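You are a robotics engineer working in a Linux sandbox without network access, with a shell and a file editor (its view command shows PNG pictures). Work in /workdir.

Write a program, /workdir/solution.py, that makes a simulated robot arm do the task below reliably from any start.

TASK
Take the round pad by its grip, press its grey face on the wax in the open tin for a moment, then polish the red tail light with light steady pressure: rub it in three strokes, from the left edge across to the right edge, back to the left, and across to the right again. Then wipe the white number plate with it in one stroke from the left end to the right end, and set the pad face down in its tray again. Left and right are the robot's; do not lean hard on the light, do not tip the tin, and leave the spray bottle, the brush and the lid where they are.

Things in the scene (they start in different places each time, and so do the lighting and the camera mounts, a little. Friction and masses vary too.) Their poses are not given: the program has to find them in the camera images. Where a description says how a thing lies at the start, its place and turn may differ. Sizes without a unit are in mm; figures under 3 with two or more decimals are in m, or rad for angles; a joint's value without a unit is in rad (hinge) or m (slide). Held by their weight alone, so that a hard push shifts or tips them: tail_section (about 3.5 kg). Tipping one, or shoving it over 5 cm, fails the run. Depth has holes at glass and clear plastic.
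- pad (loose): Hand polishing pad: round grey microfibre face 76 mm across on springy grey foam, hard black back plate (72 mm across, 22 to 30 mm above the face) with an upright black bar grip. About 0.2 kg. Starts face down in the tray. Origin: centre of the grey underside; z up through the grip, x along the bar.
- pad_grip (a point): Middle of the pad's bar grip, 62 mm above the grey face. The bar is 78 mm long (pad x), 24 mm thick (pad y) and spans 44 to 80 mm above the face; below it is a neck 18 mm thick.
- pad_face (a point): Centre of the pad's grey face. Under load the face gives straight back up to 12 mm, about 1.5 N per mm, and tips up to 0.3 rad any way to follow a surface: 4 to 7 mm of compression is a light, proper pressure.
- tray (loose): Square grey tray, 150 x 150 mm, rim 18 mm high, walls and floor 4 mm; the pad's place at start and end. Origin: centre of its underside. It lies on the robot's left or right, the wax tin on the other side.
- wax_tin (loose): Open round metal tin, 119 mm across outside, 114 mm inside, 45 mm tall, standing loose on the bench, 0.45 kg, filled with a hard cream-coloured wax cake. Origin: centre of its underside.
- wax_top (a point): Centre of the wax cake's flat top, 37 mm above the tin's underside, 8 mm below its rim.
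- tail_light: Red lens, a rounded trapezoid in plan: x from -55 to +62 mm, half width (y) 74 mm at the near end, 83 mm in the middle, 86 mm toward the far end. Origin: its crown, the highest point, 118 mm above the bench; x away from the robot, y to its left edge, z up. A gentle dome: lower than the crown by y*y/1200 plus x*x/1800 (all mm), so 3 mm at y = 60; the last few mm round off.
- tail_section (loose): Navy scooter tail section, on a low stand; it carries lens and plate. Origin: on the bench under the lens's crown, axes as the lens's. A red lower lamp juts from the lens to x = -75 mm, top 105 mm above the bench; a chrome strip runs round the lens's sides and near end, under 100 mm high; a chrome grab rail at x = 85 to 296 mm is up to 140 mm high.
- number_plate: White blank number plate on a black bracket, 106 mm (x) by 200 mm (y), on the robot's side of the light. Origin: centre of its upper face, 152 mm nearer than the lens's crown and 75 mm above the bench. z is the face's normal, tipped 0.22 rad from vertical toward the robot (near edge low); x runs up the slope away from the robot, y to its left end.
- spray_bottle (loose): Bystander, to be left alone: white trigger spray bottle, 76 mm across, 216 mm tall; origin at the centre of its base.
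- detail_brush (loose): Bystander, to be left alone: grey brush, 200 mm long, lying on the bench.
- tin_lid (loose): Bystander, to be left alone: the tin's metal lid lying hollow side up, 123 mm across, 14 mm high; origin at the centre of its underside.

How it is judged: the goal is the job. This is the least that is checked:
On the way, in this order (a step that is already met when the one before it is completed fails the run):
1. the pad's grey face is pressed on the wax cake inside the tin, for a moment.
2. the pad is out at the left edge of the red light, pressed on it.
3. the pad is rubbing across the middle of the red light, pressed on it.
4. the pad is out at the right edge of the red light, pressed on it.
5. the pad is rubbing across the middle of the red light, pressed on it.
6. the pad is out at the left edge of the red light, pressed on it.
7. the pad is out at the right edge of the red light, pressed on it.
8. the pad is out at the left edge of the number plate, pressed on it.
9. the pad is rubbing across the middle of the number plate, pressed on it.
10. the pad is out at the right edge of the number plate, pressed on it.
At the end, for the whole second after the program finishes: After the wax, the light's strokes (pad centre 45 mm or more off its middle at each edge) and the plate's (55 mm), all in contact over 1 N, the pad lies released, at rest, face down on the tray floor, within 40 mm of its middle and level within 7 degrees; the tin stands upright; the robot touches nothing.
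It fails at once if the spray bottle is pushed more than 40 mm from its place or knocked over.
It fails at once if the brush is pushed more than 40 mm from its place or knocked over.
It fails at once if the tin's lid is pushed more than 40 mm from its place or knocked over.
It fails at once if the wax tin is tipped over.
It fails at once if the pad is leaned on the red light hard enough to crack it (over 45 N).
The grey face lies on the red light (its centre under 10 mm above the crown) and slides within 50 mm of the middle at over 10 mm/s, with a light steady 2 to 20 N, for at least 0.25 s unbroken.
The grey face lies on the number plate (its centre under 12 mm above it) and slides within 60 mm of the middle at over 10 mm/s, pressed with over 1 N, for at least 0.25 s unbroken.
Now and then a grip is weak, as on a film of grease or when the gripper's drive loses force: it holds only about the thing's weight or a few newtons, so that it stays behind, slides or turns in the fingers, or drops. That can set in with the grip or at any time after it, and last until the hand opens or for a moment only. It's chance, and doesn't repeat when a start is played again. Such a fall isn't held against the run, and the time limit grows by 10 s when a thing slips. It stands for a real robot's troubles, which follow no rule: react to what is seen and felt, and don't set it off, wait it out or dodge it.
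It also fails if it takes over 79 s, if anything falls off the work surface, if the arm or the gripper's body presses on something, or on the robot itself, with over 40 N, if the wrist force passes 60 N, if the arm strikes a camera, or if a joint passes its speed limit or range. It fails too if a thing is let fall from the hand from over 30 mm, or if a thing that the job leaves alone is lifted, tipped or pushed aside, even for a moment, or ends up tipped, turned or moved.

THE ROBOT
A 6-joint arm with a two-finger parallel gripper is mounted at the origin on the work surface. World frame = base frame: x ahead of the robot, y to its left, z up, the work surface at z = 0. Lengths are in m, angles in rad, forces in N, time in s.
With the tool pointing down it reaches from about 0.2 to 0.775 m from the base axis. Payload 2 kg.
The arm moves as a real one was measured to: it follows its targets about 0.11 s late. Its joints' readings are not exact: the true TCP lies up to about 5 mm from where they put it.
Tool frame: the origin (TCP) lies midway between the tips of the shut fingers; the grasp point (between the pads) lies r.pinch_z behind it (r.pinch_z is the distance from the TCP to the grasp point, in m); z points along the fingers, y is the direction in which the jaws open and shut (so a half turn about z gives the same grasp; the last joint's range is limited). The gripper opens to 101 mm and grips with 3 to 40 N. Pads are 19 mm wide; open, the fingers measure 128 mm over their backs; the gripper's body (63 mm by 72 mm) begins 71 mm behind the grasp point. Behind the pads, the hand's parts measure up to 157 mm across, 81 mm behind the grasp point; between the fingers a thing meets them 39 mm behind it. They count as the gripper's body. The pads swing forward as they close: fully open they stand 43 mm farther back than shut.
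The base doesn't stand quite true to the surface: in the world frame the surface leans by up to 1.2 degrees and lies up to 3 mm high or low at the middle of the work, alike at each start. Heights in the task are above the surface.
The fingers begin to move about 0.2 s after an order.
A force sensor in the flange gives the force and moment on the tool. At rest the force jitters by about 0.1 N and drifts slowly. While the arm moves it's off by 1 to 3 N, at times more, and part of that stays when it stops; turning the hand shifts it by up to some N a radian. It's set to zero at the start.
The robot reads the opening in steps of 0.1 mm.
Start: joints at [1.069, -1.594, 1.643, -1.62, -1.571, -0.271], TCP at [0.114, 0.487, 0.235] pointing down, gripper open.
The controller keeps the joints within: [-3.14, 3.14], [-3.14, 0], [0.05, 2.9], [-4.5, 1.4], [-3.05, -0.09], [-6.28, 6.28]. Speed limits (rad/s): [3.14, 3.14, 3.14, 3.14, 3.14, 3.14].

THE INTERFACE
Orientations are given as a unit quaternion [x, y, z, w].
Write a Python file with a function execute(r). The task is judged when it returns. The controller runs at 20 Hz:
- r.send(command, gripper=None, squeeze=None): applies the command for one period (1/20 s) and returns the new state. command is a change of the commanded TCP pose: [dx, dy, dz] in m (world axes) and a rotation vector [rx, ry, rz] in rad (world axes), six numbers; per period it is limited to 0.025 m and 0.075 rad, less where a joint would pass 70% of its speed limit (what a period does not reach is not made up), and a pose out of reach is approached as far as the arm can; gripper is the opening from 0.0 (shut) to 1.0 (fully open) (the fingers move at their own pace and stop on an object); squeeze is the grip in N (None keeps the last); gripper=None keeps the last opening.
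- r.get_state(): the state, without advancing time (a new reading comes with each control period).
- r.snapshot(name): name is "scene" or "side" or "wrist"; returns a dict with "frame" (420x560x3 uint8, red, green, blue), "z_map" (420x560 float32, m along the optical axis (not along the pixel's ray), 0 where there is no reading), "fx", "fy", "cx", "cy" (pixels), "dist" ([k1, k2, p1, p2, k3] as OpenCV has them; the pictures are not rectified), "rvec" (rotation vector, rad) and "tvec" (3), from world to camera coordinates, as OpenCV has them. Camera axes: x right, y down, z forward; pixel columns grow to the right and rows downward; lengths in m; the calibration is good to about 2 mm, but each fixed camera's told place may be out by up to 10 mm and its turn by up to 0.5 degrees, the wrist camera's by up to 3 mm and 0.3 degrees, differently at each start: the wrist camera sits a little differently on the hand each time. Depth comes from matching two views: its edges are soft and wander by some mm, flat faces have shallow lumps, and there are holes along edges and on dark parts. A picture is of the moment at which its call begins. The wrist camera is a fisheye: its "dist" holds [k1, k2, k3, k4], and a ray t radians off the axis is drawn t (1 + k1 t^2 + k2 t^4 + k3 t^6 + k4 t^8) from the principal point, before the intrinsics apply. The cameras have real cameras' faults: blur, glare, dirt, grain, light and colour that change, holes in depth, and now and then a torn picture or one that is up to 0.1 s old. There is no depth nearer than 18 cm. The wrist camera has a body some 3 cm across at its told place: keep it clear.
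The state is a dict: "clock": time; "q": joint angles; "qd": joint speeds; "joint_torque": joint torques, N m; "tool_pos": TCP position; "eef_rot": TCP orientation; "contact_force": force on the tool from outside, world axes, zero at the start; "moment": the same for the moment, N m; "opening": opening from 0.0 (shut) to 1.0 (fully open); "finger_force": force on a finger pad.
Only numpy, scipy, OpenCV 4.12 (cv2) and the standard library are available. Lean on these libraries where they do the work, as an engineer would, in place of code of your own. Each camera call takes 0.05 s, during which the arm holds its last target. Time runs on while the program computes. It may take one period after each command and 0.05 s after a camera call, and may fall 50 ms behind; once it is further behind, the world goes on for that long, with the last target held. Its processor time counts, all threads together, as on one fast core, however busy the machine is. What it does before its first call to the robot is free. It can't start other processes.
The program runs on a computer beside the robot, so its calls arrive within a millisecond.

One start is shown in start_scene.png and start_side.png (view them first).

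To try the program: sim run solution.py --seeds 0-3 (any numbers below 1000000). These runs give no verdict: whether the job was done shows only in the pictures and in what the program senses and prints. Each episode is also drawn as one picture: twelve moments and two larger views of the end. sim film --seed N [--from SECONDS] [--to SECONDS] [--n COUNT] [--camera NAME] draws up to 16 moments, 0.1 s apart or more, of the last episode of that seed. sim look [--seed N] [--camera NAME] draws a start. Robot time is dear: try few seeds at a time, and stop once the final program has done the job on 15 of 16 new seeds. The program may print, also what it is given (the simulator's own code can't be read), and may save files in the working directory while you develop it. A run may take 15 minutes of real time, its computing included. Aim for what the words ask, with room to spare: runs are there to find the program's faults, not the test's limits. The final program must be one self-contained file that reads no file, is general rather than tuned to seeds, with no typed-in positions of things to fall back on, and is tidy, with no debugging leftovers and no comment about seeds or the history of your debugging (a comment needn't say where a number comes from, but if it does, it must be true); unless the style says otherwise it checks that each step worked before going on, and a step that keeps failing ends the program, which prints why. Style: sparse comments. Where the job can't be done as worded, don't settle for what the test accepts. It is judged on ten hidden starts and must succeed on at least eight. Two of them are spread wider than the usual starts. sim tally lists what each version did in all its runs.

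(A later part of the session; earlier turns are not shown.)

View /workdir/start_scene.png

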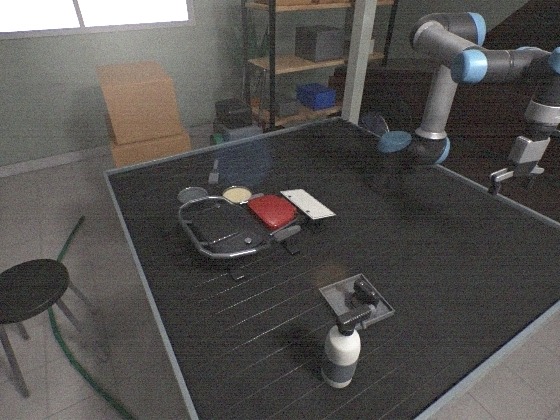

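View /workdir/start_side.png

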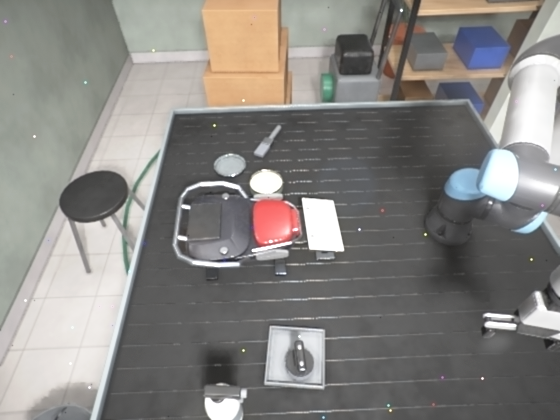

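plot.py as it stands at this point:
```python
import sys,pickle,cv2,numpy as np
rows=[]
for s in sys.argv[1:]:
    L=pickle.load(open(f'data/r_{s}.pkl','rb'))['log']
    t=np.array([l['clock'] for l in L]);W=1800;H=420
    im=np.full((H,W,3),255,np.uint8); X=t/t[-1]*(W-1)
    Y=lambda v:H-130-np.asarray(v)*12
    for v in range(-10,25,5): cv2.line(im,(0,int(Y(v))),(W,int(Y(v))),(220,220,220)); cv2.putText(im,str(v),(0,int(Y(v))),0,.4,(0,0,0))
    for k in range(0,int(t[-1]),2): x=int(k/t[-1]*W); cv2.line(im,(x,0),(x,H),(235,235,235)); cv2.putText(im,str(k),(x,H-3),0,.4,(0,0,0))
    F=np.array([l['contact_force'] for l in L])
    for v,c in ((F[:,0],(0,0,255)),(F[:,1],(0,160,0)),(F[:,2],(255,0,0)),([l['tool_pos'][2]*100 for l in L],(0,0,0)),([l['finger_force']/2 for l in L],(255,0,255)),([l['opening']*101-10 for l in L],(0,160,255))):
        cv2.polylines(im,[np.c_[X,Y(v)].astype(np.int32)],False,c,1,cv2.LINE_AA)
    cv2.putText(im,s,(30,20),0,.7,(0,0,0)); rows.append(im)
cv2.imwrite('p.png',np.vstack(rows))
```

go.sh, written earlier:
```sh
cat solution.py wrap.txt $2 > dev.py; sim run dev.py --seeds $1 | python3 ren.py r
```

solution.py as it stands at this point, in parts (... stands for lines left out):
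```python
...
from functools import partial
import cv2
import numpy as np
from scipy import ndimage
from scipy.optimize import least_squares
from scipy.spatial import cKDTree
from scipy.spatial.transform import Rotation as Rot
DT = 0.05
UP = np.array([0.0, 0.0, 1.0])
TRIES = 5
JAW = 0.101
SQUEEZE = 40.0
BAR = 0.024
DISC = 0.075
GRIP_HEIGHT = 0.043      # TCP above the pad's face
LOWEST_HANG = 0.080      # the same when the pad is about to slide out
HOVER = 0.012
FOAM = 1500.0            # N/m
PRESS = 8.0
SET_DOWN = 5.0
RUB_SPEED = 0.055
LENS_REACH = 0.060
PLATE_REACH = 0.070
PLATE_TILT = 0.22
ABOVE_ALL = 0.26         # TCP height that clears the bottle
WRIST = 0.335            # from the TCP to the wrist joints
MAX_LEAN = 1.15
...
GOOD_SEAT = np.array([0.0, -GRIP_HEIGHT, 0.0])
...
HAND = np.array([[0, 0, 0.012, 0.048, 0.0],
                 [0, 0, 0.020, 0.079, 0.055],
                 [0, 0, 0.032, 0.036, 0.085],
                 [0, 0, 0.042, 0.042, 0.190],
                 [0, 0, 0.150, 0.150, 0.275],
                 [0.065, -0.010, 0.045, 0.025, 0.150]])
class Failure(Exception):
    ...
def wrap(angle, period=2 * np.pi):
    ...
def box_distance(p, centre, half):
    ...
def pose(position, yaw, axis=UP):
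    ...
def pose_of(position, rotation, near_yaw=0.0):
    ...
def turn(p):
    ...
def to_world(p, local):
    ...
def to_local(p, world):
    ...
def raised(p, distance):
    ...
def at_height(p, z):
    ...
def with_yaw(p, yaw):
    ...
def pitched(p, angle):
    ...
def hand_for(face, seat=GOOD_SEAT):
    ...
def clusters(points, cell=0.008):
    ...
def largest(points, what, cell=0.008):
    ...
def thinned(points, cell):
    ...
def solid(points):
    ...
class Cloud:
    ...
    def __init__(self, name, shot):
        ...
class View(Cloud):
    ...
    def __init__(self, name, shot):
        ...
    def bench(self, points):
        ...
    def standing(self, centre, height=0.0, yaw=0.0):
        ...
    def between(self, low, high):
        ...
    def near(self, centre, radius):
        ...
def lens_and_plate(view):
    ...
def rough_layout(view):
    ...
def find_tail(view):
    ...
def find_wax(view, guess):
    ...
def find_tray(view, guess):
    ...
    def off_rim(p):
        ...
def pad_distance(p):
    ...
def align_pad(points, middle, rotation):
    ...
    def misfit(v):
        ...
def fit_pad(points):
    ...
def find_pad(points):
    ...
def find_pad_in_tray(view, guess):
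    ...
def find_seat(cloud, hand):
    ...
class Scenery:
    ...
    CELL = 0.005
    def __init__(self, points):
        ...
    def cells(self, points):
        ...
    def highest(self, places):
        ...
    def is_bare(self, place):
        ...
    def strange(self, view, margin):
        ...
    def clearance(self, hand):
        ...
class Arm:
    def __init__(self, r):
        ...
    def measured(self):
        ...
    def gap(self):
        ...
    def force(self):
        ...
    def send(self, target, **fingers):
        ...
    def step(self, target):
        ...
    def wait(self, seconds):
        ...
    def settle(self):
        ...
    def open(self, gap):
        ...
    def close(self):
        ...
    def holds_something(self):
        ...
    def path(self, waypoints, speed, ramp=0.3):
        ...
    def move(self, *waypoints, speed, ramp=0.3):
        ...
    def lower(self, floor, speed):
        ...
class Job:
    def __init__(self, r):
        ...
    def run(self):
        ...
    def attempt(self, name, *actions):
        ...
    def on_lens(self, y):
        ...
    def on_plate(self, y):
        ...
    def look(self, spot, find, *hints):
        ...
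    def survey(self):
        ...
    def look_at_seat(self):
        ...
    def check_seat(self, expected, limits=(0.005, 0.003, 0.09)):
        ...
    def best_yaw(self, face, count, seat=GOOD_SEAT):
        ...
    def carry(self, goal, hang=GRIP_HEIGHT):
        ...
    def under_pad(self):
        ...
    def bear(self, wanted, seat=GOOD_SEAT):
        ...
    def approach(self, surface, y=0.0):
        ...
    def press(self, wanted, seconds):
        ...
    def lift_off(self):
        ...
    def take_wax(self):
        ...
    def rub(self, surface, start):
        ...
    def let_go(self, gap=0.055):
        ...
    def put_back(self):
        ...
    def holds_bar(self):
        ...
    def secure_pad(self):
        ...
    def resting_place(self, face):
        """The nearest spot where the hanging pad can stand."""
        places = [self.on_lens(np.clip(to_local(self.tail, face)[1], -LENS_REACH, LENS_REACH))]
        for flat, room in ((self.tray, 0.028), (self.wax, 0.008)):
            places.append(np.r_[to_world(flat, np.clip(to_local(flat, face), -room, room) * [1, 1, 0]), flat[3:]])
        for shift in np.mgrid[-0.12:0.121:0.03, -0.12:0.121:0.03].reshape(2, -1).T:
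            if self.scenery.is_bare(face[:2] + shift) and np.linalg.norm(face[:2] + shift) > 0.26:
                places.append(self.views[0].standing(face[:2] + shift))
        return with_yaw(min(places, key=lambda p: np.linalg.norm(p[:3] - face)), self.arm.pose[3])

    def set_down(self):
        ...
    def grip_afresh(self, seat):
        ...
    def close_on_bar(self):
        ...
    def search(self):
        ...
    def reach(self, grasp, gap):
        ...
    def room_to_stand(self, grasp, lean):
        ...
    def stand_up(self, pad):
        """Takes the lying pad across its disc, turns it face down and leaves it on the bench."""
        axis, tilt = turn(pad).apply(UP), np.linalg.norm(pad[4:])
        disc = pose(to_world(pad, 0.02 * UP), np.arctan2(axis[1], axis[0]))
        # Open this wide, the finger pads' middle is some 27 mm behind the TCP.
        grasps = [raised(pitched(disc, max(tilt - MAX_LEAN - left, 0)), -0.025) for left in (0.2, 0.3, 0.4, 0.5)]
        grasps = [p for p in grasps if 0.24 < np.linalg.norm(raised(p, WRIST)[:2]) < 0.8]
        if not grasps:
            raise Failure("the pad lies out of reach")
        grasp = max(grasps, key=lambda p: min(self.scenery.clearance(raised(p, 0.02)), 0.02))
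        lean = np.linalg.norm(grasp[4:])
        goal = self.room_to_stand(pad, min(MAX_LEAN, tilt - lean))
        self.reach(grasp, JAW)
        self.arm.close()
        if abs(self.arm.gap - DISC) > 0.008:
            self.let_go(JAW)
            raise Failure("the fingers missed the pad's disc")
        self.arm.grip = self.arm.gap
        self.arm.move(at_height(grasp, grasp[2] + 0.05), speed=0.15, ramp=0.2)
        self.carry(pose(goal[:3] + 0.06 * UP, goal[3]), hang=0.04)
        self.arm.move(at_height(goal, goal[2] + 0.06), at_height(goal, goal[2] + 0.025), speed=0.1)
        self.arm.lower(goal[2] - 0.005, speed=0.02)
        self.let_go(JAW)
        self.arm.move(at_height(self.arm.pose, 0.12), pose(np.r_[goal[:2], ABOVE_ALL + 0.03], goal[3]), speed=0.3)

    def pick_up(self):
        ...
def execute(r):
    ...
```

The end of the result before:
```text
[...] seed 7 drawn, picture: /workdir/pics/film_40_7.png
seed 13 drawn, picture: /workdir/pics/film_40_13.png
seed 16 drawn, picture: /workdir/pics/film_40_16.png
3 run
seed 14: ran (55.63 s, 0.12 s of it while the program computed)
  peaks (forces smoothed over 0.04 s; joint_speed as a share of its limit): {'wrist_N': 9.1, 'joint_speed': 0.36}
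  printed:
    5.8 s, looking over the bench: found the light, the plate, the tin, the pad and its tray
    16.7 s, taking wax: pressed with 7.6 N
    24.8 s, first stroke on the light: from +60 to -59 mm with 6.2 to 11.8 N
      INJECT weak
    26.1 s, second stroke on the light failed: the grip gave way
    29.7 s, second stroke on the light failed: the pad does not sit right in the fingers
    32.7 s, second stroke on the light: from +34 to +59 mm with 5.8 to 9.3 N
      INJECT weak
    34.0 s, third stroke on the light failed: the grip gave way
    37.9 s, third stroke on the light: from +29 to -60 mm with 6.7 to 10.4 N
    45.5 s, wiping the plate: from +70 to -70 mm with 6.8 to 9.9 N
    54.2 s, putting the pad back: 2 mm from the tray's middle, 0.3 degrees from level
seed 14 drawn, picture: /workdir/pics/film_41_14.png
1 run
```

```bash
cd /workdir; cp $(sim film --seed 16 --from 22 --to 45 --n 16 --camera side| grep -o '/workdir.*png') b.png; python3 plot.py 14 16 7
```

View /workdir/p.png

View /workdir/b.png

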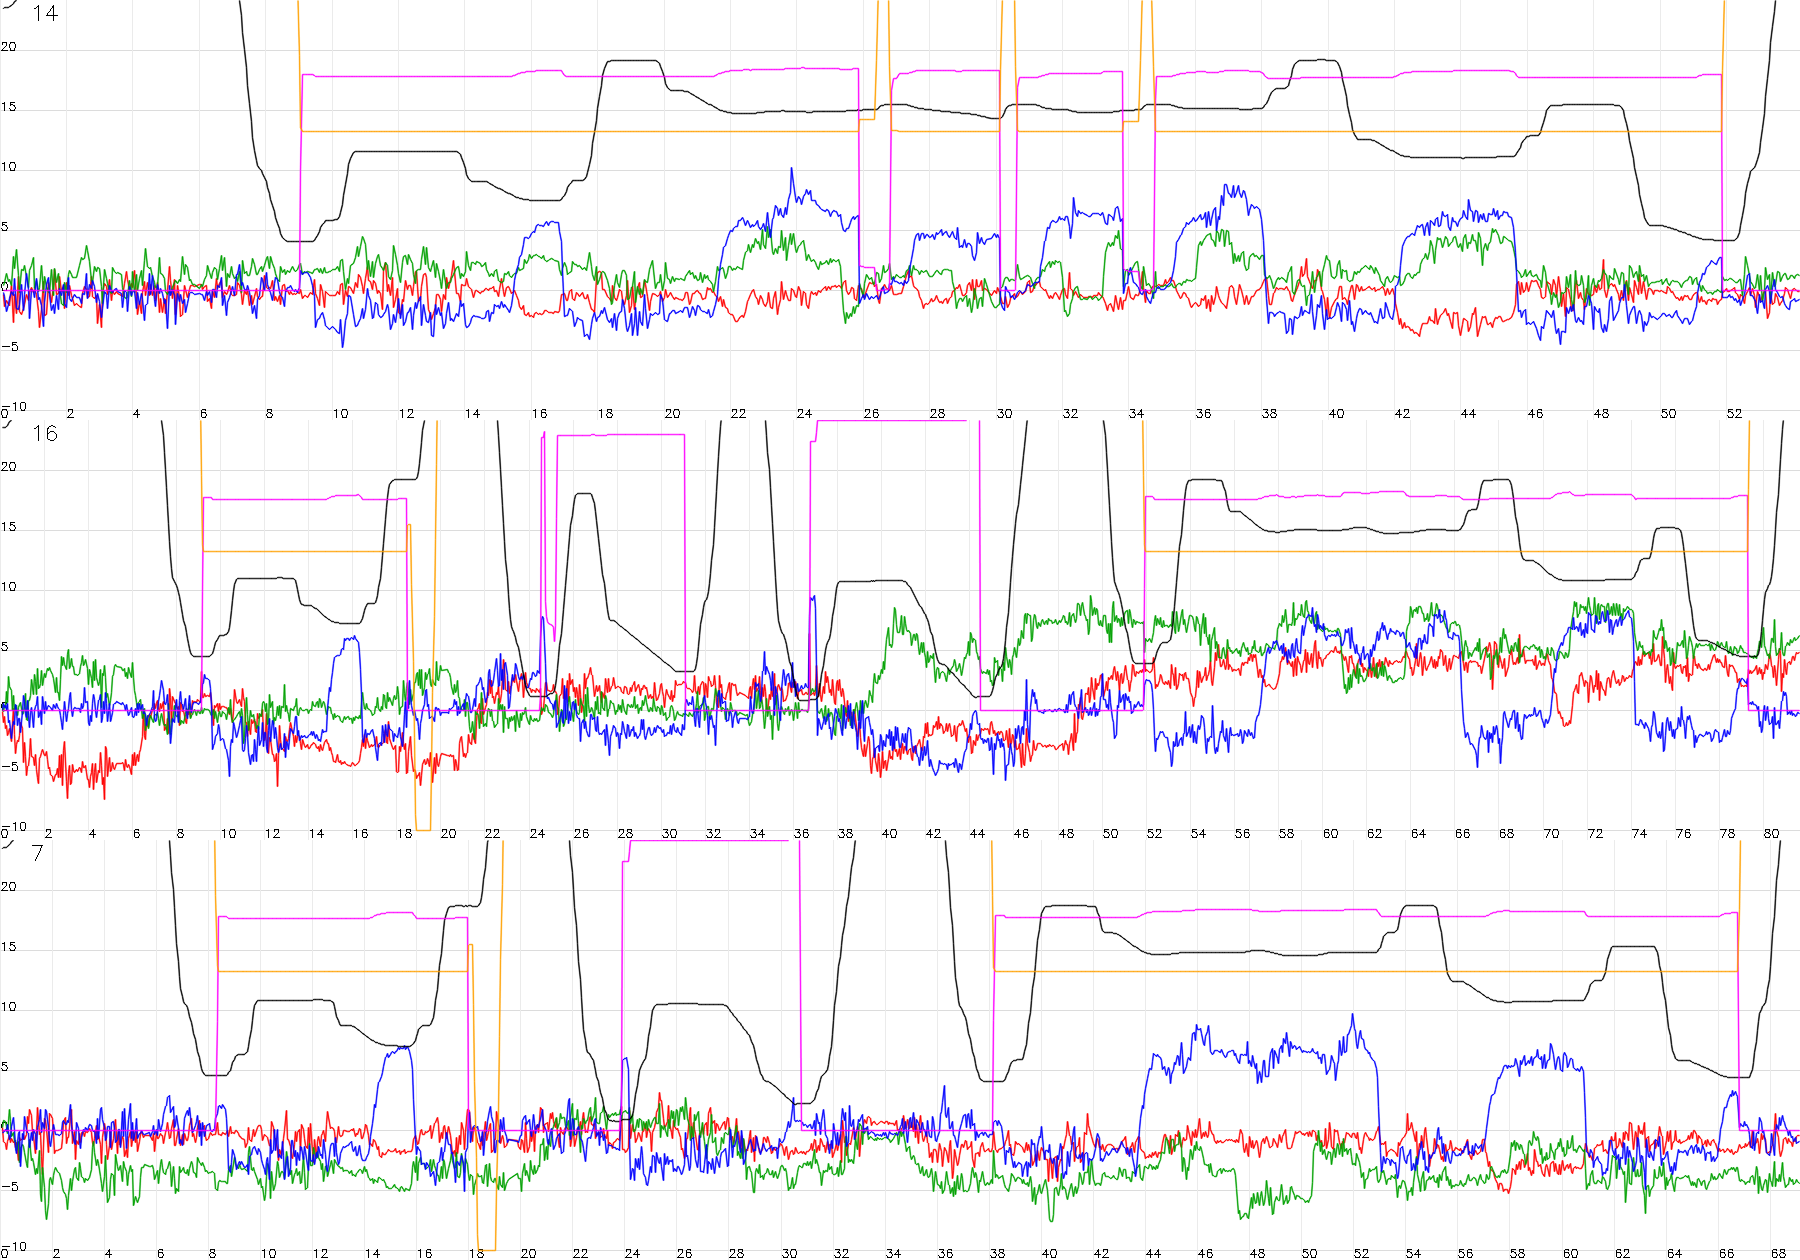

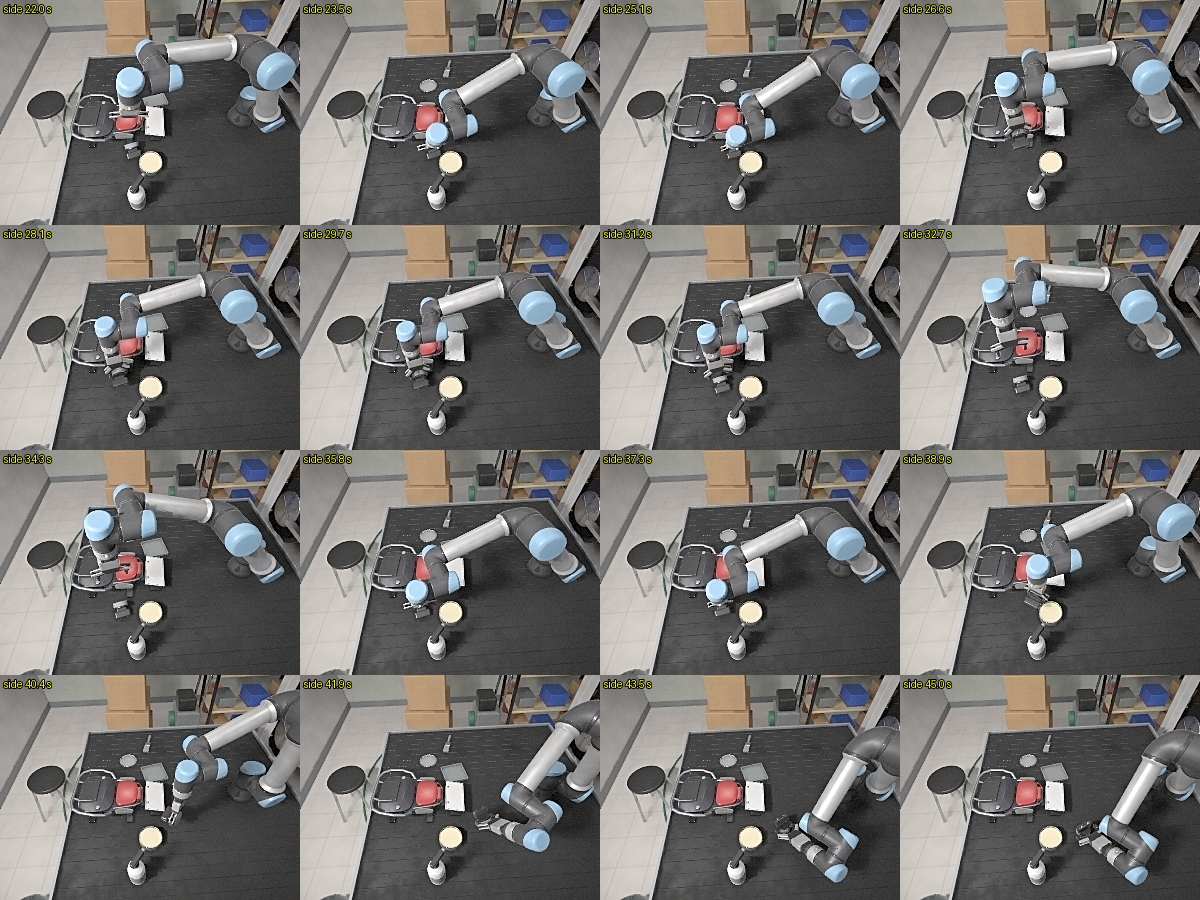

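```bash
cd /workdir; python3 - <<'E'
s=open('solution.py').read()
def rep(a,b):
    global s
    assert s.count(a)==1,a
    s=s.replace(a,b)
rep("        # Open this wide, the finger pads' middle is some 27 mm behind the TCP.\n","        # The TCP goes past the disc's centre because wide-open fingers stand well behind it.\n")
rep("-0.025) for left","-0.021) for left")
rep("""        self.arm.move(at_height(grasp, grasp[2] + 0.05), speed=0.15, ramp=0.2)
""","""        try:
            self.arm.move(at_height(grasp, grasp[2] + 0.025), speed=0.1, ramp=0.2)
        except Failure:
            self.arm.lower(grasp[2], speed=0.02)
            self.let_go(JAW)
            raise
""")
rep("and np.linalg.norm(face[:2] + shift) > 0.26:","and 0.26 < np.linalg.norm(face[:2] + shift) < 0.72:")
rep("self.arm.lower(goal[2] - 0.005, speed=0.02)","self.arm.lower(goal[2] - 0.004, speed=0.02)")
open('solution.py','w').write(s)
E
sed -n '/^class Scenery/,$p' solution.py; awk 'length>120' solution.py; wc -l solution.py
```

```bash
cd /workdir; sh go.sh 100-105 | grep -v -e drawn -e printed
```

```text
class Scenery:
    """Everything on the bench but the pad."""
    CELL = 0.005

    def __init__(self, points):
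        self.top = np.full((210, 270), -1.0)
        np.maximum.at(self.top, self.cells(points), points[:, 2])
        disc = cv2.getStructuringElement(cv2.MORPH_ELLIPSE, (23, 23))
        self.top_around = cv2.dilate(self.top, disc)
        self.top = cv2.dilate(self.top, np.ones((3, 3), np.uint8))
        self.points = thinned(points, 0.01)

    def cells(self, points):
        index = ((points[..., :2] + [0, 0.675]) / self.CELL).astype(int)
        return tuple(np.clip(index, 0, np.array(self.top.shape) - 1).T)

    def highest(self, places):
        """Top of whatever a pad carried along these places would pass over."""
        return self.top_around[self.cells(places)].max()

    def is_bare(self, place):
        return self.highest(place) < -0.5

    def strange(self, view, margin):
        return view.xyz[view.between(margin, 0.23) & (view.xyz[:, 2] > self.top[self.cells(view.xyz)] + margin)]

    def clearance(self, hand):
        """Room round the hand and the space it sweeps when drawn straight back, up to 40 mm."""
        close = np.linalg.norm(self.points[:, :2] - hand[:2], axis=1) < 0.2 + 0.3 * np.linalg.norm(hand[4:])
        local = to_local(hand, self.points[close & (self.points[:, 2] > hand[2] - 0.01)])
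        return min(box_distance(local, [x, y, z + 1], [dx, dy, 1]).min(initial=0.04) for x, y, dx, dy, z in HAND)


class Arm:
    def __init__(self, r):
        self.r = r
        self.state = r.get_state()
        self.pose = np.zeros(6)
        self.pose = self.measured()
        self.closed = False
        self.grip = None        # the fingers' gap while they hold firmly

    def measured(self):
        rotation = Rot.from_quat(self.state["eef_rot"]) * Rot.from_rotvec([np.pi, 0, 0])
        return pose_of(self.state["tool_pos"], rotation, self.pose[3])

    @property
    def gap(self):
        return self.state["opening"] * JAW

    @property
    def force(self):
        return np.array(self.state["contact_force"])

    def send(self, target, **fingers):
        spin = (turn(target) * turn(self.pose).inv()).as_rotvec()
        self.state = self.r.send(np.r_[target[:3] - self.pose[:3], spin], **fingers)
        self.pose = np.array(target)

    def step(self, target):
        """One period; brakes and raises if the grip gives way."""
        stride = target - self.pose
        self.send(target)
        if self.grip and (abs(self.gap - self.grip) > 0.002 or self.state["finger_force"] < 0.6 * SQUEEZE):
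            self.grip = None
            for share in (0.75, 0.5, 0.25):
                self.send(self.pose + share * stride)
            raise Failure("the grip gave way")

    def wait(self, seconds):
        """Holds still and returns the force at the end."""
        forces = []
        for _ in range(round(seconds / DT)):
            self.step(self.pose)
            forces.append(self.force)
        return np.mean(forces[-3:], 0)

    def settle(self):
        force = self.wait(0.25)
        if (abs(self.measured() - self.pose) > [0.003] * 3 + [0.015] * 3).any():
            force = self.wait(0.3)
            self.pose = self.measured()
        return force

    def open(self, gap):
        self.closed, self.grip = False, None
        self.send(self.pose, gripper=gap / JAW)

    def close(self):
        self.closed = True
        self.send(self.pose, gripper=0.0, squeeze=SQUEEZE)
        self.wait(0.25)
        self.holds_something()
        self.wait(0.1)

    def holds_something(self):
        """Lets the closing fingers come to rest and tells whether a thing stopped them."""
        for _ in range(25 if self.closed else 0):
            before = self.gap
            self.send(self.pose)
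            if self.gap < BAR / 2:
                break
            if abs(self.gap - before) < 0.0003 and self.state["finger_force"] > 0.5:
                return True
        return False

    def path(self, waypoints, speed, ramp=0.3):
        knots = np.array([self.pose, *waypoints])
        legs = np.diff(knots, axis=0)
        times = np.maximum(np.linalg.norm(legs[:, :3], axis=1) / speed, np.linalg.norm(legs[:, 3:], axis=1) / 1.1)
        times = np.r_[0, np.cumsum(times + 1e-6)]
        ticks = np.arange(DT, times[-1] + ramp + DT, DT)
        delayed = ticks[:, None] - np.linspace(0, ramp, 13)
        return np.stack([np.interp(delayed, times, k).mean(1) for k in knots.T], 1)

    def move(self, *waypoints, speed, ramp=0.3):
        """Moves through free air; backs off and raises on meeting something."""
        usual = self.force
        passed = [self.pose]
        for target in self.path(waypoints, speed, ramp):
            self.step(target)
            if np.linalg.norm(self.force - usual) > 18:
                for earlier in passed[:-8:-1]:
                    self.step(earlier)
                raise Failure("the hand met something")
            usual += 0.12 * (self.force - usual)
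            passed.append(target)

    def lower(self, floor, speed):
        """Goes straight down until what is held rests on something; returns the force before."""
        unloaded = self.wait(0.15)
        while self.pose[2] > floor:
            self.step(at_height(self.pose, self.pose[2] - speed * DT))
            if self.force[2] - unloaded[2] > 4:
                self.step(at_height(self.pose, self.measured()[2]))
                break
            if self.gap < BAR / 2:
                raise Failure("the pad fell")
        return unloaded


class Job:
    def __init__(self, r):
        self.r = r
        self.arm = Arm(r)
        self.views = []
        self.mount = None       # a hand pose and the wrist camera's pose that goes with it
        self.tail = self.wax = self.tray = self.scenery = None
        self.pad = None         # where the pad was last seen lying
        self.seat = None        # how it sat when gripped; None while it is not in the hand
        self.contact = None     # the surface it is pressed on, and the place across that surface
        self.depth = 0.0        # how far past that surface its unloaded face is sent
        self.unloaded = np.zeros(3)

    def run(self):
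        self.attempt("looking over the bench", self.survey)
        steps = [("taking wax", self.take_wax),
                 ("first stroke on the light", partial(self.rub, self.on_lens, LENS_REACH)),
                 ("second stroke on the light", partial(self.rub, self.on_lens, -LENS_REACH)),
                 ("third stroke on the light", partial(self.rub, self.on_lens, LENS_REACH)),
                 ("wiping the plate", partial(self.rub, self.on_plate, PLATE_REACH)),
                 ("putting the pad back", self.put_back)]
        for name, step in steps:
            self.attempt(name, self.secure_pad, step)

    def attempt(self, name, *actions):
        for _ in range(TRIES):
            try:
                for action in actions:
                    outcome = action()
                print(f"{self.arm.state['clock']:.1f} s, {name}: {outcome}")
                return
            except Failure as why:
                print(f"{self.arm.state['clock']:.1f} s, {name} failed: {why}")
        raise Failure(f"{name} failed {TRIES} times")

    def on_lens(self, y):
        normal = turn(self.tail).apply([0, y / 0.6, 1])
        return pose(to_world(self.tail, [0, y, -y * y / 1.2]), self.tail[3], normal)

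    def on_plate(self, y):
        normal = turn(self.tail).apply([-np.tan(PLATE_TILT), 0, 1])
        centre = pose(to_world(self.tail, [-0.152, 0, -0.043]), self.tail[3], normal)
        # A little below the middle, clear of the bolt heads.
        return np.r_[to_world(centre, [-0.006, y, 0]), centre[3:]]

    def look(self, spot, find, *hints):
        """Applies a finder to the wrist camera's view from a hand pose, with a second picture if need be."""
        if self.arm.pose[2] < spot[2] - 0.06:
            self.arm.move(at_height(self.arm.pose, spot[2]), speed=0.3)
        self.arm.move(spot, speed=0.4)
        self.arm.settle()
        for last in (False, True):
            shot = self.r.snapshot("wrist")
            self.mount = self.mount or (self.arm.measured(), {key: shot[key] for key in ("rvec", "tvec")})
            try:
                view = View("wrist", shot)
                found = find(view, *hints)
                self.views.append(view)
                return found
            except Failure:
                if last:
                    raise

    def survey(self):
        for camera in ("side", "scene"):
            try:
                overview = View(camera, self.r.snapshot(camera))
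                spots = rough_layout(overview)
                if self.tail is None:
                    self.tail = self.look(spots["tail"], find_tail)
                if self.wax is None:
                    self.wax = self.look(spots["tin"], find_wax, spots["tin"])
                self.pad, self.tray = self.look(spots["pad"], find_pad_in_tray, spots["pad"])
                break
            except Failure as why:
                print(f"going by the {camera} camera: {why}")
        else:
            raise Failure("not everything was found")
        things = [overview.xyz[overview.between(0.02, 0.23) & (overview.xyz[:, 0] > 0.22)]]
        things += [view.xyz[view.between(0.008, 0.23)] for view in self.views]
        points = solid(np.vstack(things))
        local = to_local(self.tray, points)
        is_pad = (abs(local[:, :2]).max(1) < 0.085) & (local[:, 2] > 0.016) & (local[:, 2] < 0.11)
        is_pad |= (abs(local[:, :2]).max(1) < 0.066) & (local[:, 2] < 0.11)
        self.scenery = Scenery(points[~is_pad])
        return "found the light, the plate, the tin, the pad and its tray"

    def look_at_seat(self):
        hand, camera = self.mount
        return find_seat(Cloud("wrist", {**self.r.snapshot("wrist"), **camera}), hand)

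    def check_seat(self, expected, limits=(0.005, 0.003, 0.09)):
        for _ in range(2):
            seat = self.look_at_seat()
            if seat is not None and (abs(seat - expected) < limits).all():
                return seat
        self.arm.grip = None
        raise Failure("the pad does not sit right in the fingers")

    def best_yaw(self, face, count, seat=GOOD_SEAT):
        """Of `count` equal turns of a pad pose, the one with room for the hand and little turning."""
        now = self.arm.pose[3]
        yaws = [now + wrap(face[3] + 2 * np.pi * k / count - now) for k in range(count)]
        options = [with_yaw(face, yaw if abs(yaw) < 4.5 else wrap(yaw)) for yaw in yaws]
        return min(options, key=lambda p: abs(p[3] - now) - 200 * self.scenery.clearance(hand_for(p, seat)))

    def carry(self, goal, hang=GRIP_HEIGHT):
        """Takes the pad to above a hand pose: low round the plate, straight over it, or above everything."""
        start = self.arm.pose
        sides = np.sign(to_local(self.tail, np.array([start[:3], goal[:3]]))[:, 1])
        detour = [to_world(self.tail, [-0.285, 0.18 * side, -0.118])[:2] for side in sides]
        options = []
        for corners, floor in ((detour, 0.0), ([], 0.0), ([], ABOVE_ALL)):
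            knots = np.array([start[:2], *corners, goal[:2]])
            along = np.r_[0, np.cumsum(np.linalg.norm(np.diff(knots, axis=0), axis=1) + 1e-6)]
            share = np.linspace(0, 1, int(along[-1] / 0.04) + 3)
            places = np.stack([np.interp(share * along[-1], along, k) for k in knots.T], 1)
            level = max(self.scenery.highest(places) + hang + 0.025, start[2], goal[2], floor)
            for begin, end in ((0, 1), (0.35, 1), (0, 0.65)):
                turned = np.clip((share[:, None] - begin) / (end - begin), 0, 1)
                route = np.c_[places, np.full(len(places), level), start[3:] + turned * (goal[3:] - start[3:])]
                room = min(self.scenery.clearance(p) for p in route)
                cost = len(self.arm.path(route, 0.3)) * DT + 50 * level - 400 * min(room, 0.03)
                options.append((cost, route))
        route = min(options, key=lambda option: option[0])[1]
        self.arm.move(route[0], speed=0.2, ramp=0.2)
        if self.holds_bar():
            self.check_seat(self.seat)
        self.arm.move(*route, speed=0.3)

    def under_pad(self):
        surface, y = self.contact
        face = surface(y)
        return with_yaw(face, self.arm.pose[3] + wrap(face[3] - self.arm.pose[3], np.pi))

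    def bear(self, wanted, seat=GOOD_SEAT):
        """One period of force control against the surface; returns the pressing force."""
        face = self.under_pad()
        force = (self.arm.force - self.unloaded) @ turn(face).apply(UP)
        self.depth += np.clip(0.15 * (wanted - force) / FOAM, -0.003, 0.0008)
        self.arm.step(hand_for(raised(face, -self.depth), seat))
        return force

    def approach(self, surface, y=0.0):
        """Brings the pad to just above a surface and zeroes the force there."""
        if self.contact:
            self.lift_off()
        hover = hand_for(raised(self.best_yaw(surface(y), 2), HOVER))
        self.carry(hover)
        self.check_seat(self.seat)
        self.arm.move(hover, speed=0.15, ramp=0.2)
        self.arm.settle()
        self.check_seat(self.seat)
        self.unloaded = self.arm.wait(0.15)
        self.contact, self.depth = (surface, y), -HOVER

    def press(self, wanted, seconds):
        forces = [0.0]
        while np.mean(forces[-3:]) < 0.8 * wanted:
            forces.append(self.bear(wanted))
            if self.depth > 0.016:
                self.check_seat(self.seat)
                self.lift_off()
                raise Failure("the pad found no surface")
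        return np.mean([self.bear(wanted) for _ in range(round(seconds / DT))])

    def lift_off(self):
        self.contact = None
        self.arm.move(raised(self.arm.pose, 0.018), speed=0.08, ramp=0.2)
        self.arm.settle()
        self.check_seat(self.seat)

    def take_wax(self):
        spot = self.best_yaw(self.wax, 24)
        self.approach(lambda _: spot)
        force = self.press(PRESS, 0.8)
        self.check_seat(self.seat)
        if self.depth - force / FOAM - (self.seat[1] + GRIP_HEIGHT) < -0.006:
            self.lift_off()
            behind = pose(np.r_[self.wax[:2] - [0.07, 0], ABOVE_ALL + 0.02], 0.0)
            self.wax = self.look(behind, find_wax, self.wax)
            raise Failure("the pad came down on the tin's rim")
        return f"pressed with {force:.1f} N"

    def rub(self, surface, start):
        """One stroke from `start` to the opposite edge; after a fresh grip it goes on where it stopped."""
        if not self.contact or self.contact[0] != surface:
            self.approach(surface, start)
        self.press(PRESS, 0.2)
        begin, first_depth = self.contact[1], self.depth
        count = int(abs(begin + start) / RUB_SPEED / DT) + 2
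        forces = []
        for phase in np.r_[np.linspace(0, np.pi, count), [np.pi] * 5]:
            self.contact = surface, begin - (begin + start) * (1 - np.cos(phase)) / 2
            forces.append(self.bear(PRESS))
            if abs(self.depth - first_depth) > 0.005:
                self.check_seat(self.seat)
                first_depth = self.depth
            if not 2 < np.mean(forces[-4:]) < 20 or self.depth > 0.018:
                self.check_seat(self.seat)
                self.lift_off()
                raise Failure("the pressure was not steady")
        self.check_seat(self.seat)
        end = to_local(self.tail, to_world(self.arm.measured(), -GRIP_HEIGHT * UP))[1]
        return f"from {1000 * begin:+.0f} to {1000 * end:+.0f} mm with {min(forces):.1f} to {max(forces):.1f} N"

    def let_go(self, gap=0.055):
        self.arm.open(gap)
        self.seat = self.contact = None
        self.arm.wait(0.5)
        self.arm.move(raised(self.arm.pose, 0.06), speed=0.2, ramp=0.2)

    def put_back(self):
        spot = self.best_yaw(self.tray, 24)
        self.approach(lambda _: spot)
        self.press(SET_DOWN, 0.1)
        self.let_go()
        above = pose(np.r_[spot[:2], ABOVE_ALL], self.arm.pose[3])
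        self.pad, self.tray = self.look(above, find_pad_in_tray, spot)
        offset = to_local(self.tray, self.pad[:3])
        off_centre, tilt = np.linalg.norm(offset[:2]), np.linalg.norm(self.pad[4:] - self.tray[4:])
        if off_centre > 0.028 or abs(offset[2]) > 0.007 or tilt > 0.09:
            raise Failure("the pad does not lie flat in the middle of its tray")
        return f"{1000 * off_centre:.0f} mm from the tray's middle, {np.degrees(tilt):.1f} degrees from level"

    def holds_bar(self):
        return self.arm.grip is not None and self.seat is not None

    def secure_pad(self):
        """Makes sure that the pad is held firmly by the middle of its bar."""
        if self.holds_bar():
            return
        self.arm.grip = None
        if self.arm.holds_something():
            if not self.contact:
                self.set_down()
            seat = self.look_at_seat()
            if seat is not None and self.seat is not None:
                self.grip_afresh(seat)
                return
            self.let_go(JAW)
        self.seat = self.contact = None
        self.pick_up()

    def resting_place(self, face):
        """The nearest spot where the hanging pad can stand."""
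        places = [self.on_lens(np.clip(to_local(self.tail, face)[1], -LENS_REACH, LENS_REACH))]
        for flat, room in ((self.tray, 0.028), (self.wax, 0.008)):
            places.append(np.r_[to_world(flat, np.clip(to_local(flat, face), -room, room) * [1, 1, 0]), flat[3:]])
        for shift in np.mgrid[-0.12:0.121:0.03, -0.12:0.121:0.03].reshape(2, -1).T:
            if self.scenery.is_bare(face[:2] + shift) and 0.26 < np.linalg.norm(face[:2] + shift) < 0.72:
                places.append(self.views[0].standing(face[:2] + shift))
        return with_yaw(min(places, key=lambda p: np.linalg.norm(p[:3] - face)), self.arm.pose[3])

    def set_down(self):
        """Rests a loosely held pad, allowing for it to slide further on the way."""
        seat = self.look_at_seat()
        speed = 0.035
        if seat is None:
            seat, speed = GOOD_SEAT, 0.015
        face = to_world(self.arm.pose, [seat[0], 0, seat[1]])
        spot = self.resting_place(face)
        goal = hand_for(spot, seat)
        if np.linalg.norm(spot[:2] - face[:2]) > 0.008:
            self.carry(goal, hang=LOWEST_HANG - 0.02)
        self.arm.move(at_height(goal, min(self.arm.pose[2], spot[2] + LOWEST_HANG)), speed=0.15, ramp=0.1)
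        self.unloaded = self.arm.lower(min(goal[2], spot[2] + GRIP_HEIGHT) - 0.005, speed)
        self.contact = (lambda _: spot), 0.0
        self.arm.wait(0.2)

    def grip_afresh(self, seat):
        """Loosens the fingers round the resting pad, centres them on the bar and closes them."""
        face = self.under_pad()
        shift = to_local(face, to_world(self.arm.pose, [seat[0], 0, seat[1]]))[0]
        self.depth = 0.002
        self.arm.open(0.04)
        self.arm.wait(0.1)
        self.arm.move(hand_for(np.r_[to_world(face, [shift, 0, -self.depth]), face[3:]]), speed=0.1, ramp=0.1)
        self.close_on_bar()
        self.arm.move(hand_for(raised(face, -self.depth)), speed=0.04, ramp=0.1)

    def close_on_bar(self):
        self.arm.close()
        try:
            if abs(self.arm.gap - BAR) > 0.004:
                raise Failure("the fingers missed the pad's bar")
            self.seat = self.check_seat(GOOD_SEAT, (0.012, 0.007, 0.15))
        except Failure:
            self.let_go()
            raise
        self.arm.grip = self.arm.gap

    def search(self):
        """Finds the fallen pad: under the hand, or else where a fixed camera shows something new."""
        self.arm.move(at_height(self.arm.pose, max(self.arm.pose[2], ABOVE_ALL)), speed=0.3)
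        self.arm.open(JAW)
        for camera in (None, "side", "scene"):
            if camera:
                new = self.scenery.strange(View(camera, self.r.snapshot(camera)), 0.025)
                places = [group.mean(0) for group in clusters(new[np.hypot(*new[:, :2].T) > 0.22])[:3]]
            else:
                places = [self.arm.pose]
            for place in places:
                if 0.2 < np.linalg.norm(place[:2]) < 0.775:
                    above = pose(np.r_[place[:2], ABOVE_ALL + 0.03], self.arm.pose[3])
                    try:
                        return self.look(above, lambda view: find_pad(self.scenery.strange(view, 0.01)))
                    except Failure:
                        continue
        raise Failure("the pad is not to be found")

    def reach(self, grasp, gap):
        before = raised(grasp, 0.06)
        self.arm.open(gap)
        self.arm.move(at_height(before, max(before[2], ABOVE_ALL)), speed=0.3)
        self.arm.move(before, speed=0.3, ramp=0.2)
        self.arm.move(grasp, speed=0.1, ramp=0.2)

    def room_to_stand(self, grasp, lean):
        """A hand pose on bare bench near the grasp, leaning across the arm with the camera uppermost."""
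        spots = np.mgrid[0.26:0.55:0.03, -0.45:0.46:0.03].reshape(2, -1).T
        ring = 0.025 * np.array([[1, 1], [1, -1], [-1, 1], [-1, -1]])
        options = []
        for spot in spots:
            if 0.32 < np.linalg.norm(spot) < 0.58 and self.scenery.is_bare(spot + ring):
                for side in (-np.pi / 2, np.pi / 2):
                    swing = wrap(np.arctan2(spot[1], spot[0]) + side - grasp[3])
                    upright = self.views[0].standing(spot, 0.015, grasp[3] + swing)
                    if abs(upright[3]) < 4.5:
                        options.append((abs(swing) + 8 * np.linalg.norm(spot - grasp[:2]), upright))
        for _, upright in sorted(options, key=lambda option: option[0]):
            if self.scenery.clearance(pitched(upright, -lean)) > 0.025:
                return pitched(upright, -lean)
        raise Failure("there is no room to stand the pad up")

    def stand_up(self, pad):
        """Takes the lying pad across its disc, turns it face down and leaves it on the bench."""
        axis, tilt = turn(pad).apply(UP), np.linalg.norm(pad[4:])
        disc = pose(to_world(pad, 0.02 * UP), np.arctan2(axis[1], axis[0]))
        # The TCP goes past the disc's centre because wide-open fingers stand well behind it.
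        grasps = [raised(pitched(disc, max(tilt - MAX_LEAN - left, 0)), -0.021) for left in (0.2, 0.3, 0.4, 0.5)]
        grasps = [p for p in grasps if 0.24 < np.linalg.norm(raised(p, WRIST)[:2]) < 0.8]
        if not grasps:
            raise Failure("the pad lies out of reach")
        grasp = max(grasps, key=lambda p: min(self.scenery.clearance(raised(p, 0.02)), 0.02))
        lean = np.linalg.norm(grasp[4:])
        goal = self.room_to_stand(pad, min(MAX_LEAN, tilt - lean))
        self.reach(grasp, JAW)
        self.arm.close()
        if abs(self.arm.gap - DISC) > 0.008:
            self.let_go(JAW)
            raise Failure("the fingers missed the pad's disc")
        self.arm.grip = self.arm.gap
        try:
            self.arm.move(at_height(grasp, grasp[2] + 0.025), speed=0.1, ramp=0.2)
        except Failure:
            self.arm.lower(grasp[2], speed=0.02)
            self.let_go(JAW)
            raise
        self.carry(pose(goal[:3] + 0.06 * UP, goal[3]), hang=0.04)
        self.arm.move(at_height(goal, goal[2] + 0.06), at_height(goal, goal[2] + 0.025), speed=0.1)
        self.arm.lower(goal[2] - 0.004, speed=0.02)
        self.let_go(JAW)
        self.arm.move(at_height(self.arm.pose, 0.12), pose(np.r_[goal[:2], ABOVE_ALL + 0.03], goal[3]), speed=0.3)

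    def pick_up(self):
        pad, self.pad = self.pad, None
        if pad is None:
            pad = self.search()
        if np.linalg.norm(pad[4:]) > 0.8:
            self.stand_up(pad)
            pad = self.search()
            if np.linalg.norm(pad[4:]) > 0.8:
                raise Failure("the pad still lies on its side")
        self.reach(hand_for(self.best_yaw(pad, 2)), 0.06)
        self.close_on_bar()
        self.lift_off()


def execute(r):
    try:
        Job(r).run()
    except Failure as why:
        print(f"Stopped: {why}")
875 solution.py
```

```text
seed 100: ran (49.77 s, 0.17 s of it while the program computed)
  peaks (forces smoothed over 0.04 s; joint_speed as a share of its limit): {'wrist_N': 8.57, 'joint_speed': 0.37}
    6.3 s, looking over the bench: found the light, the plate, the tin, the pad and its tray
    17.6 s, taking wax: pressed with 7.7 N
    26.3 s, first stroke on the light: from +60 to -59 mm with 5.9 to 10.6 N
    29.2 s, second stroke on the light: from -60 to +59 mm with 6.1 to 9.3 N
    32.1 s, third stroke on the light: from +60 to -59 mm with 6.5 to 10.4 N
    39.9 s, wiping the plate: from +70 to -70 mm with 6.5 to 9.4 N
    48.3 s, putting the pad back: 2 mm from the tray's middle, 0.3 degrees from level
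seed 101: ran (54.58 s, 0.23 s of it while the program computed)
  peaks (forces smoothed over 0.04 s; joint_speed as a share of its limit): {'wrist_N': 8.85, 'joint_speed': 0.4}
    6.8 s, looking over the bench: found the light, the plate, the tin, the pad and its tray
    12.3 s, taking wax failed: the grip gave way
    22.7 s, taking wax: pressed with 7.9 N
    31.4 s, first stroke on the light: from +60 to -59 mm with 6.3 to 10.7 N
    34.4 s, second stroke on the light: from -60 to +59 mm with 5.5 to 9.3 N
    37.2 s, third stroke on the light: from +60 to -59 mm with 6.7 to 11.1 N
    45.2 s, wiping the plate: from +70 to -70 mm with 6.7 to 9.8 N
    53.1 s, putting the pad back: 1 mm from the tray's middle, 0.4 degrees from level
seed 102: ran (47.62 s, 0.17 s of it while the program computed)
  peaks (forces smoothed over 0.04 s; joint_speed as a share of its limit): {'wrist_N': 8.81, 'joint_speed': 0.37}
    6.1 s, looking over the bench: found the light, the plate, the tin, the pad and its tray
    15.9 s, taking wax: pressed with 7.8 N
    24.2 s, first stroke on the light: from +60 to -59 mm with 5.9 to 10.2 N
    27.1 s, second stroke on the light: from -60 to +59 mm with 5.8 to 9.2 N
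    30.0 s, third stroke on the light: from +60 to -59 mm with 6.6 to 10.7 N
    38.0 s, wiping the plate: from +70 to -70 mm with 7.0 to 9.4 N
    46.2 s, putting the pad back: 2 mm from the tray's middle, 0.3 degrees from level
seed 103: ran (49.48 s, 0.17 s of it while the program computed)
  peaks (forces smoothed over 0.04 s; joint_speed as a share of its limit): {'wrist_N': 8.97, 'joint_speed': 0.38}
    5.9 s, looking over the bench: found the light, the plate, the tin, the pad and its tray
    17.0 s, taking wax: pressed with 7.8 N
    25.1 s, first stroke on the light: from +60 to -59 mm with 5.9 to 9.8 N
    28.0 s, second stroke on the light: from -60 to +59 mm with 5.8 to 8.9 N
    30.9 s, third stroke on the light: from +60 to -59 mm with 6.3 to 10.2 N
    38.8 s, wiping the plate: from +70 to -70 mm with 6.6 to 9.2 N
    48.0 s, putting the pad back: 1 mm from the tray's middle, 0.1 degrees from level
seed 104: ran (51.58 s, 0.13 s of it while the program computed)
  peaks (forces smoothed over 0.04 s; joint_speed as a share of its limit): {'wrist_N': 8.21, 'joint_speed': 0.36}
    6.6 s, looking over the bench: found the light, the plate, the tin, the pad and its tray
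    18.9 s, taking wax: pressed with 7.7 N
    27.8 s, first stroke on the light: from +60 to -59 mm with 6.1 to 10.5 N
    30.7 s, second stroke on the light: from -60 to +59 mm with 5.9 to 9.5 N
    33.6 s, third stroke on the light: from +60 to -59 mm with 7.1 to 11.1 N
    41.4 s, wiping the plate: from +70 to -70 mm with 6.6 to 9.1 N
    50.2 s, putting the pad back: 3 mm from the tray's middle, 0.1 degrees from level
seed 105: ran (47.88 s, 0.12 s of it while the program computed)
  peaks (forces smoothed over 0.04 s; joint_speed as a share of its limit): {'wrist_N': 7.87, 'joint_speed': 0.33}
    6.0 s, looking over the bench: found the light, the plate, the tin, the pad and its tray
    16.2 s, taking wax: pressed with 7.7 N
    24.3 s, first stroke on the light: from +60 to -59 mm with 6.2 to 10.4 N
    27.2 s, second stroke on the light: from -60 to +59 mm with 5.8 to 9.2 N
    30.1 s, third stroke on the light: from +60 to -59 mm with 6.4 to 10.5 N
    38.1 s, wiping the plate: from +70 to -70 mm with 6.7 to 9.2 N
    46.5 s, putting the pad back: 1 mm from the tray's middle, 0.2 degrees from level
6 run
```

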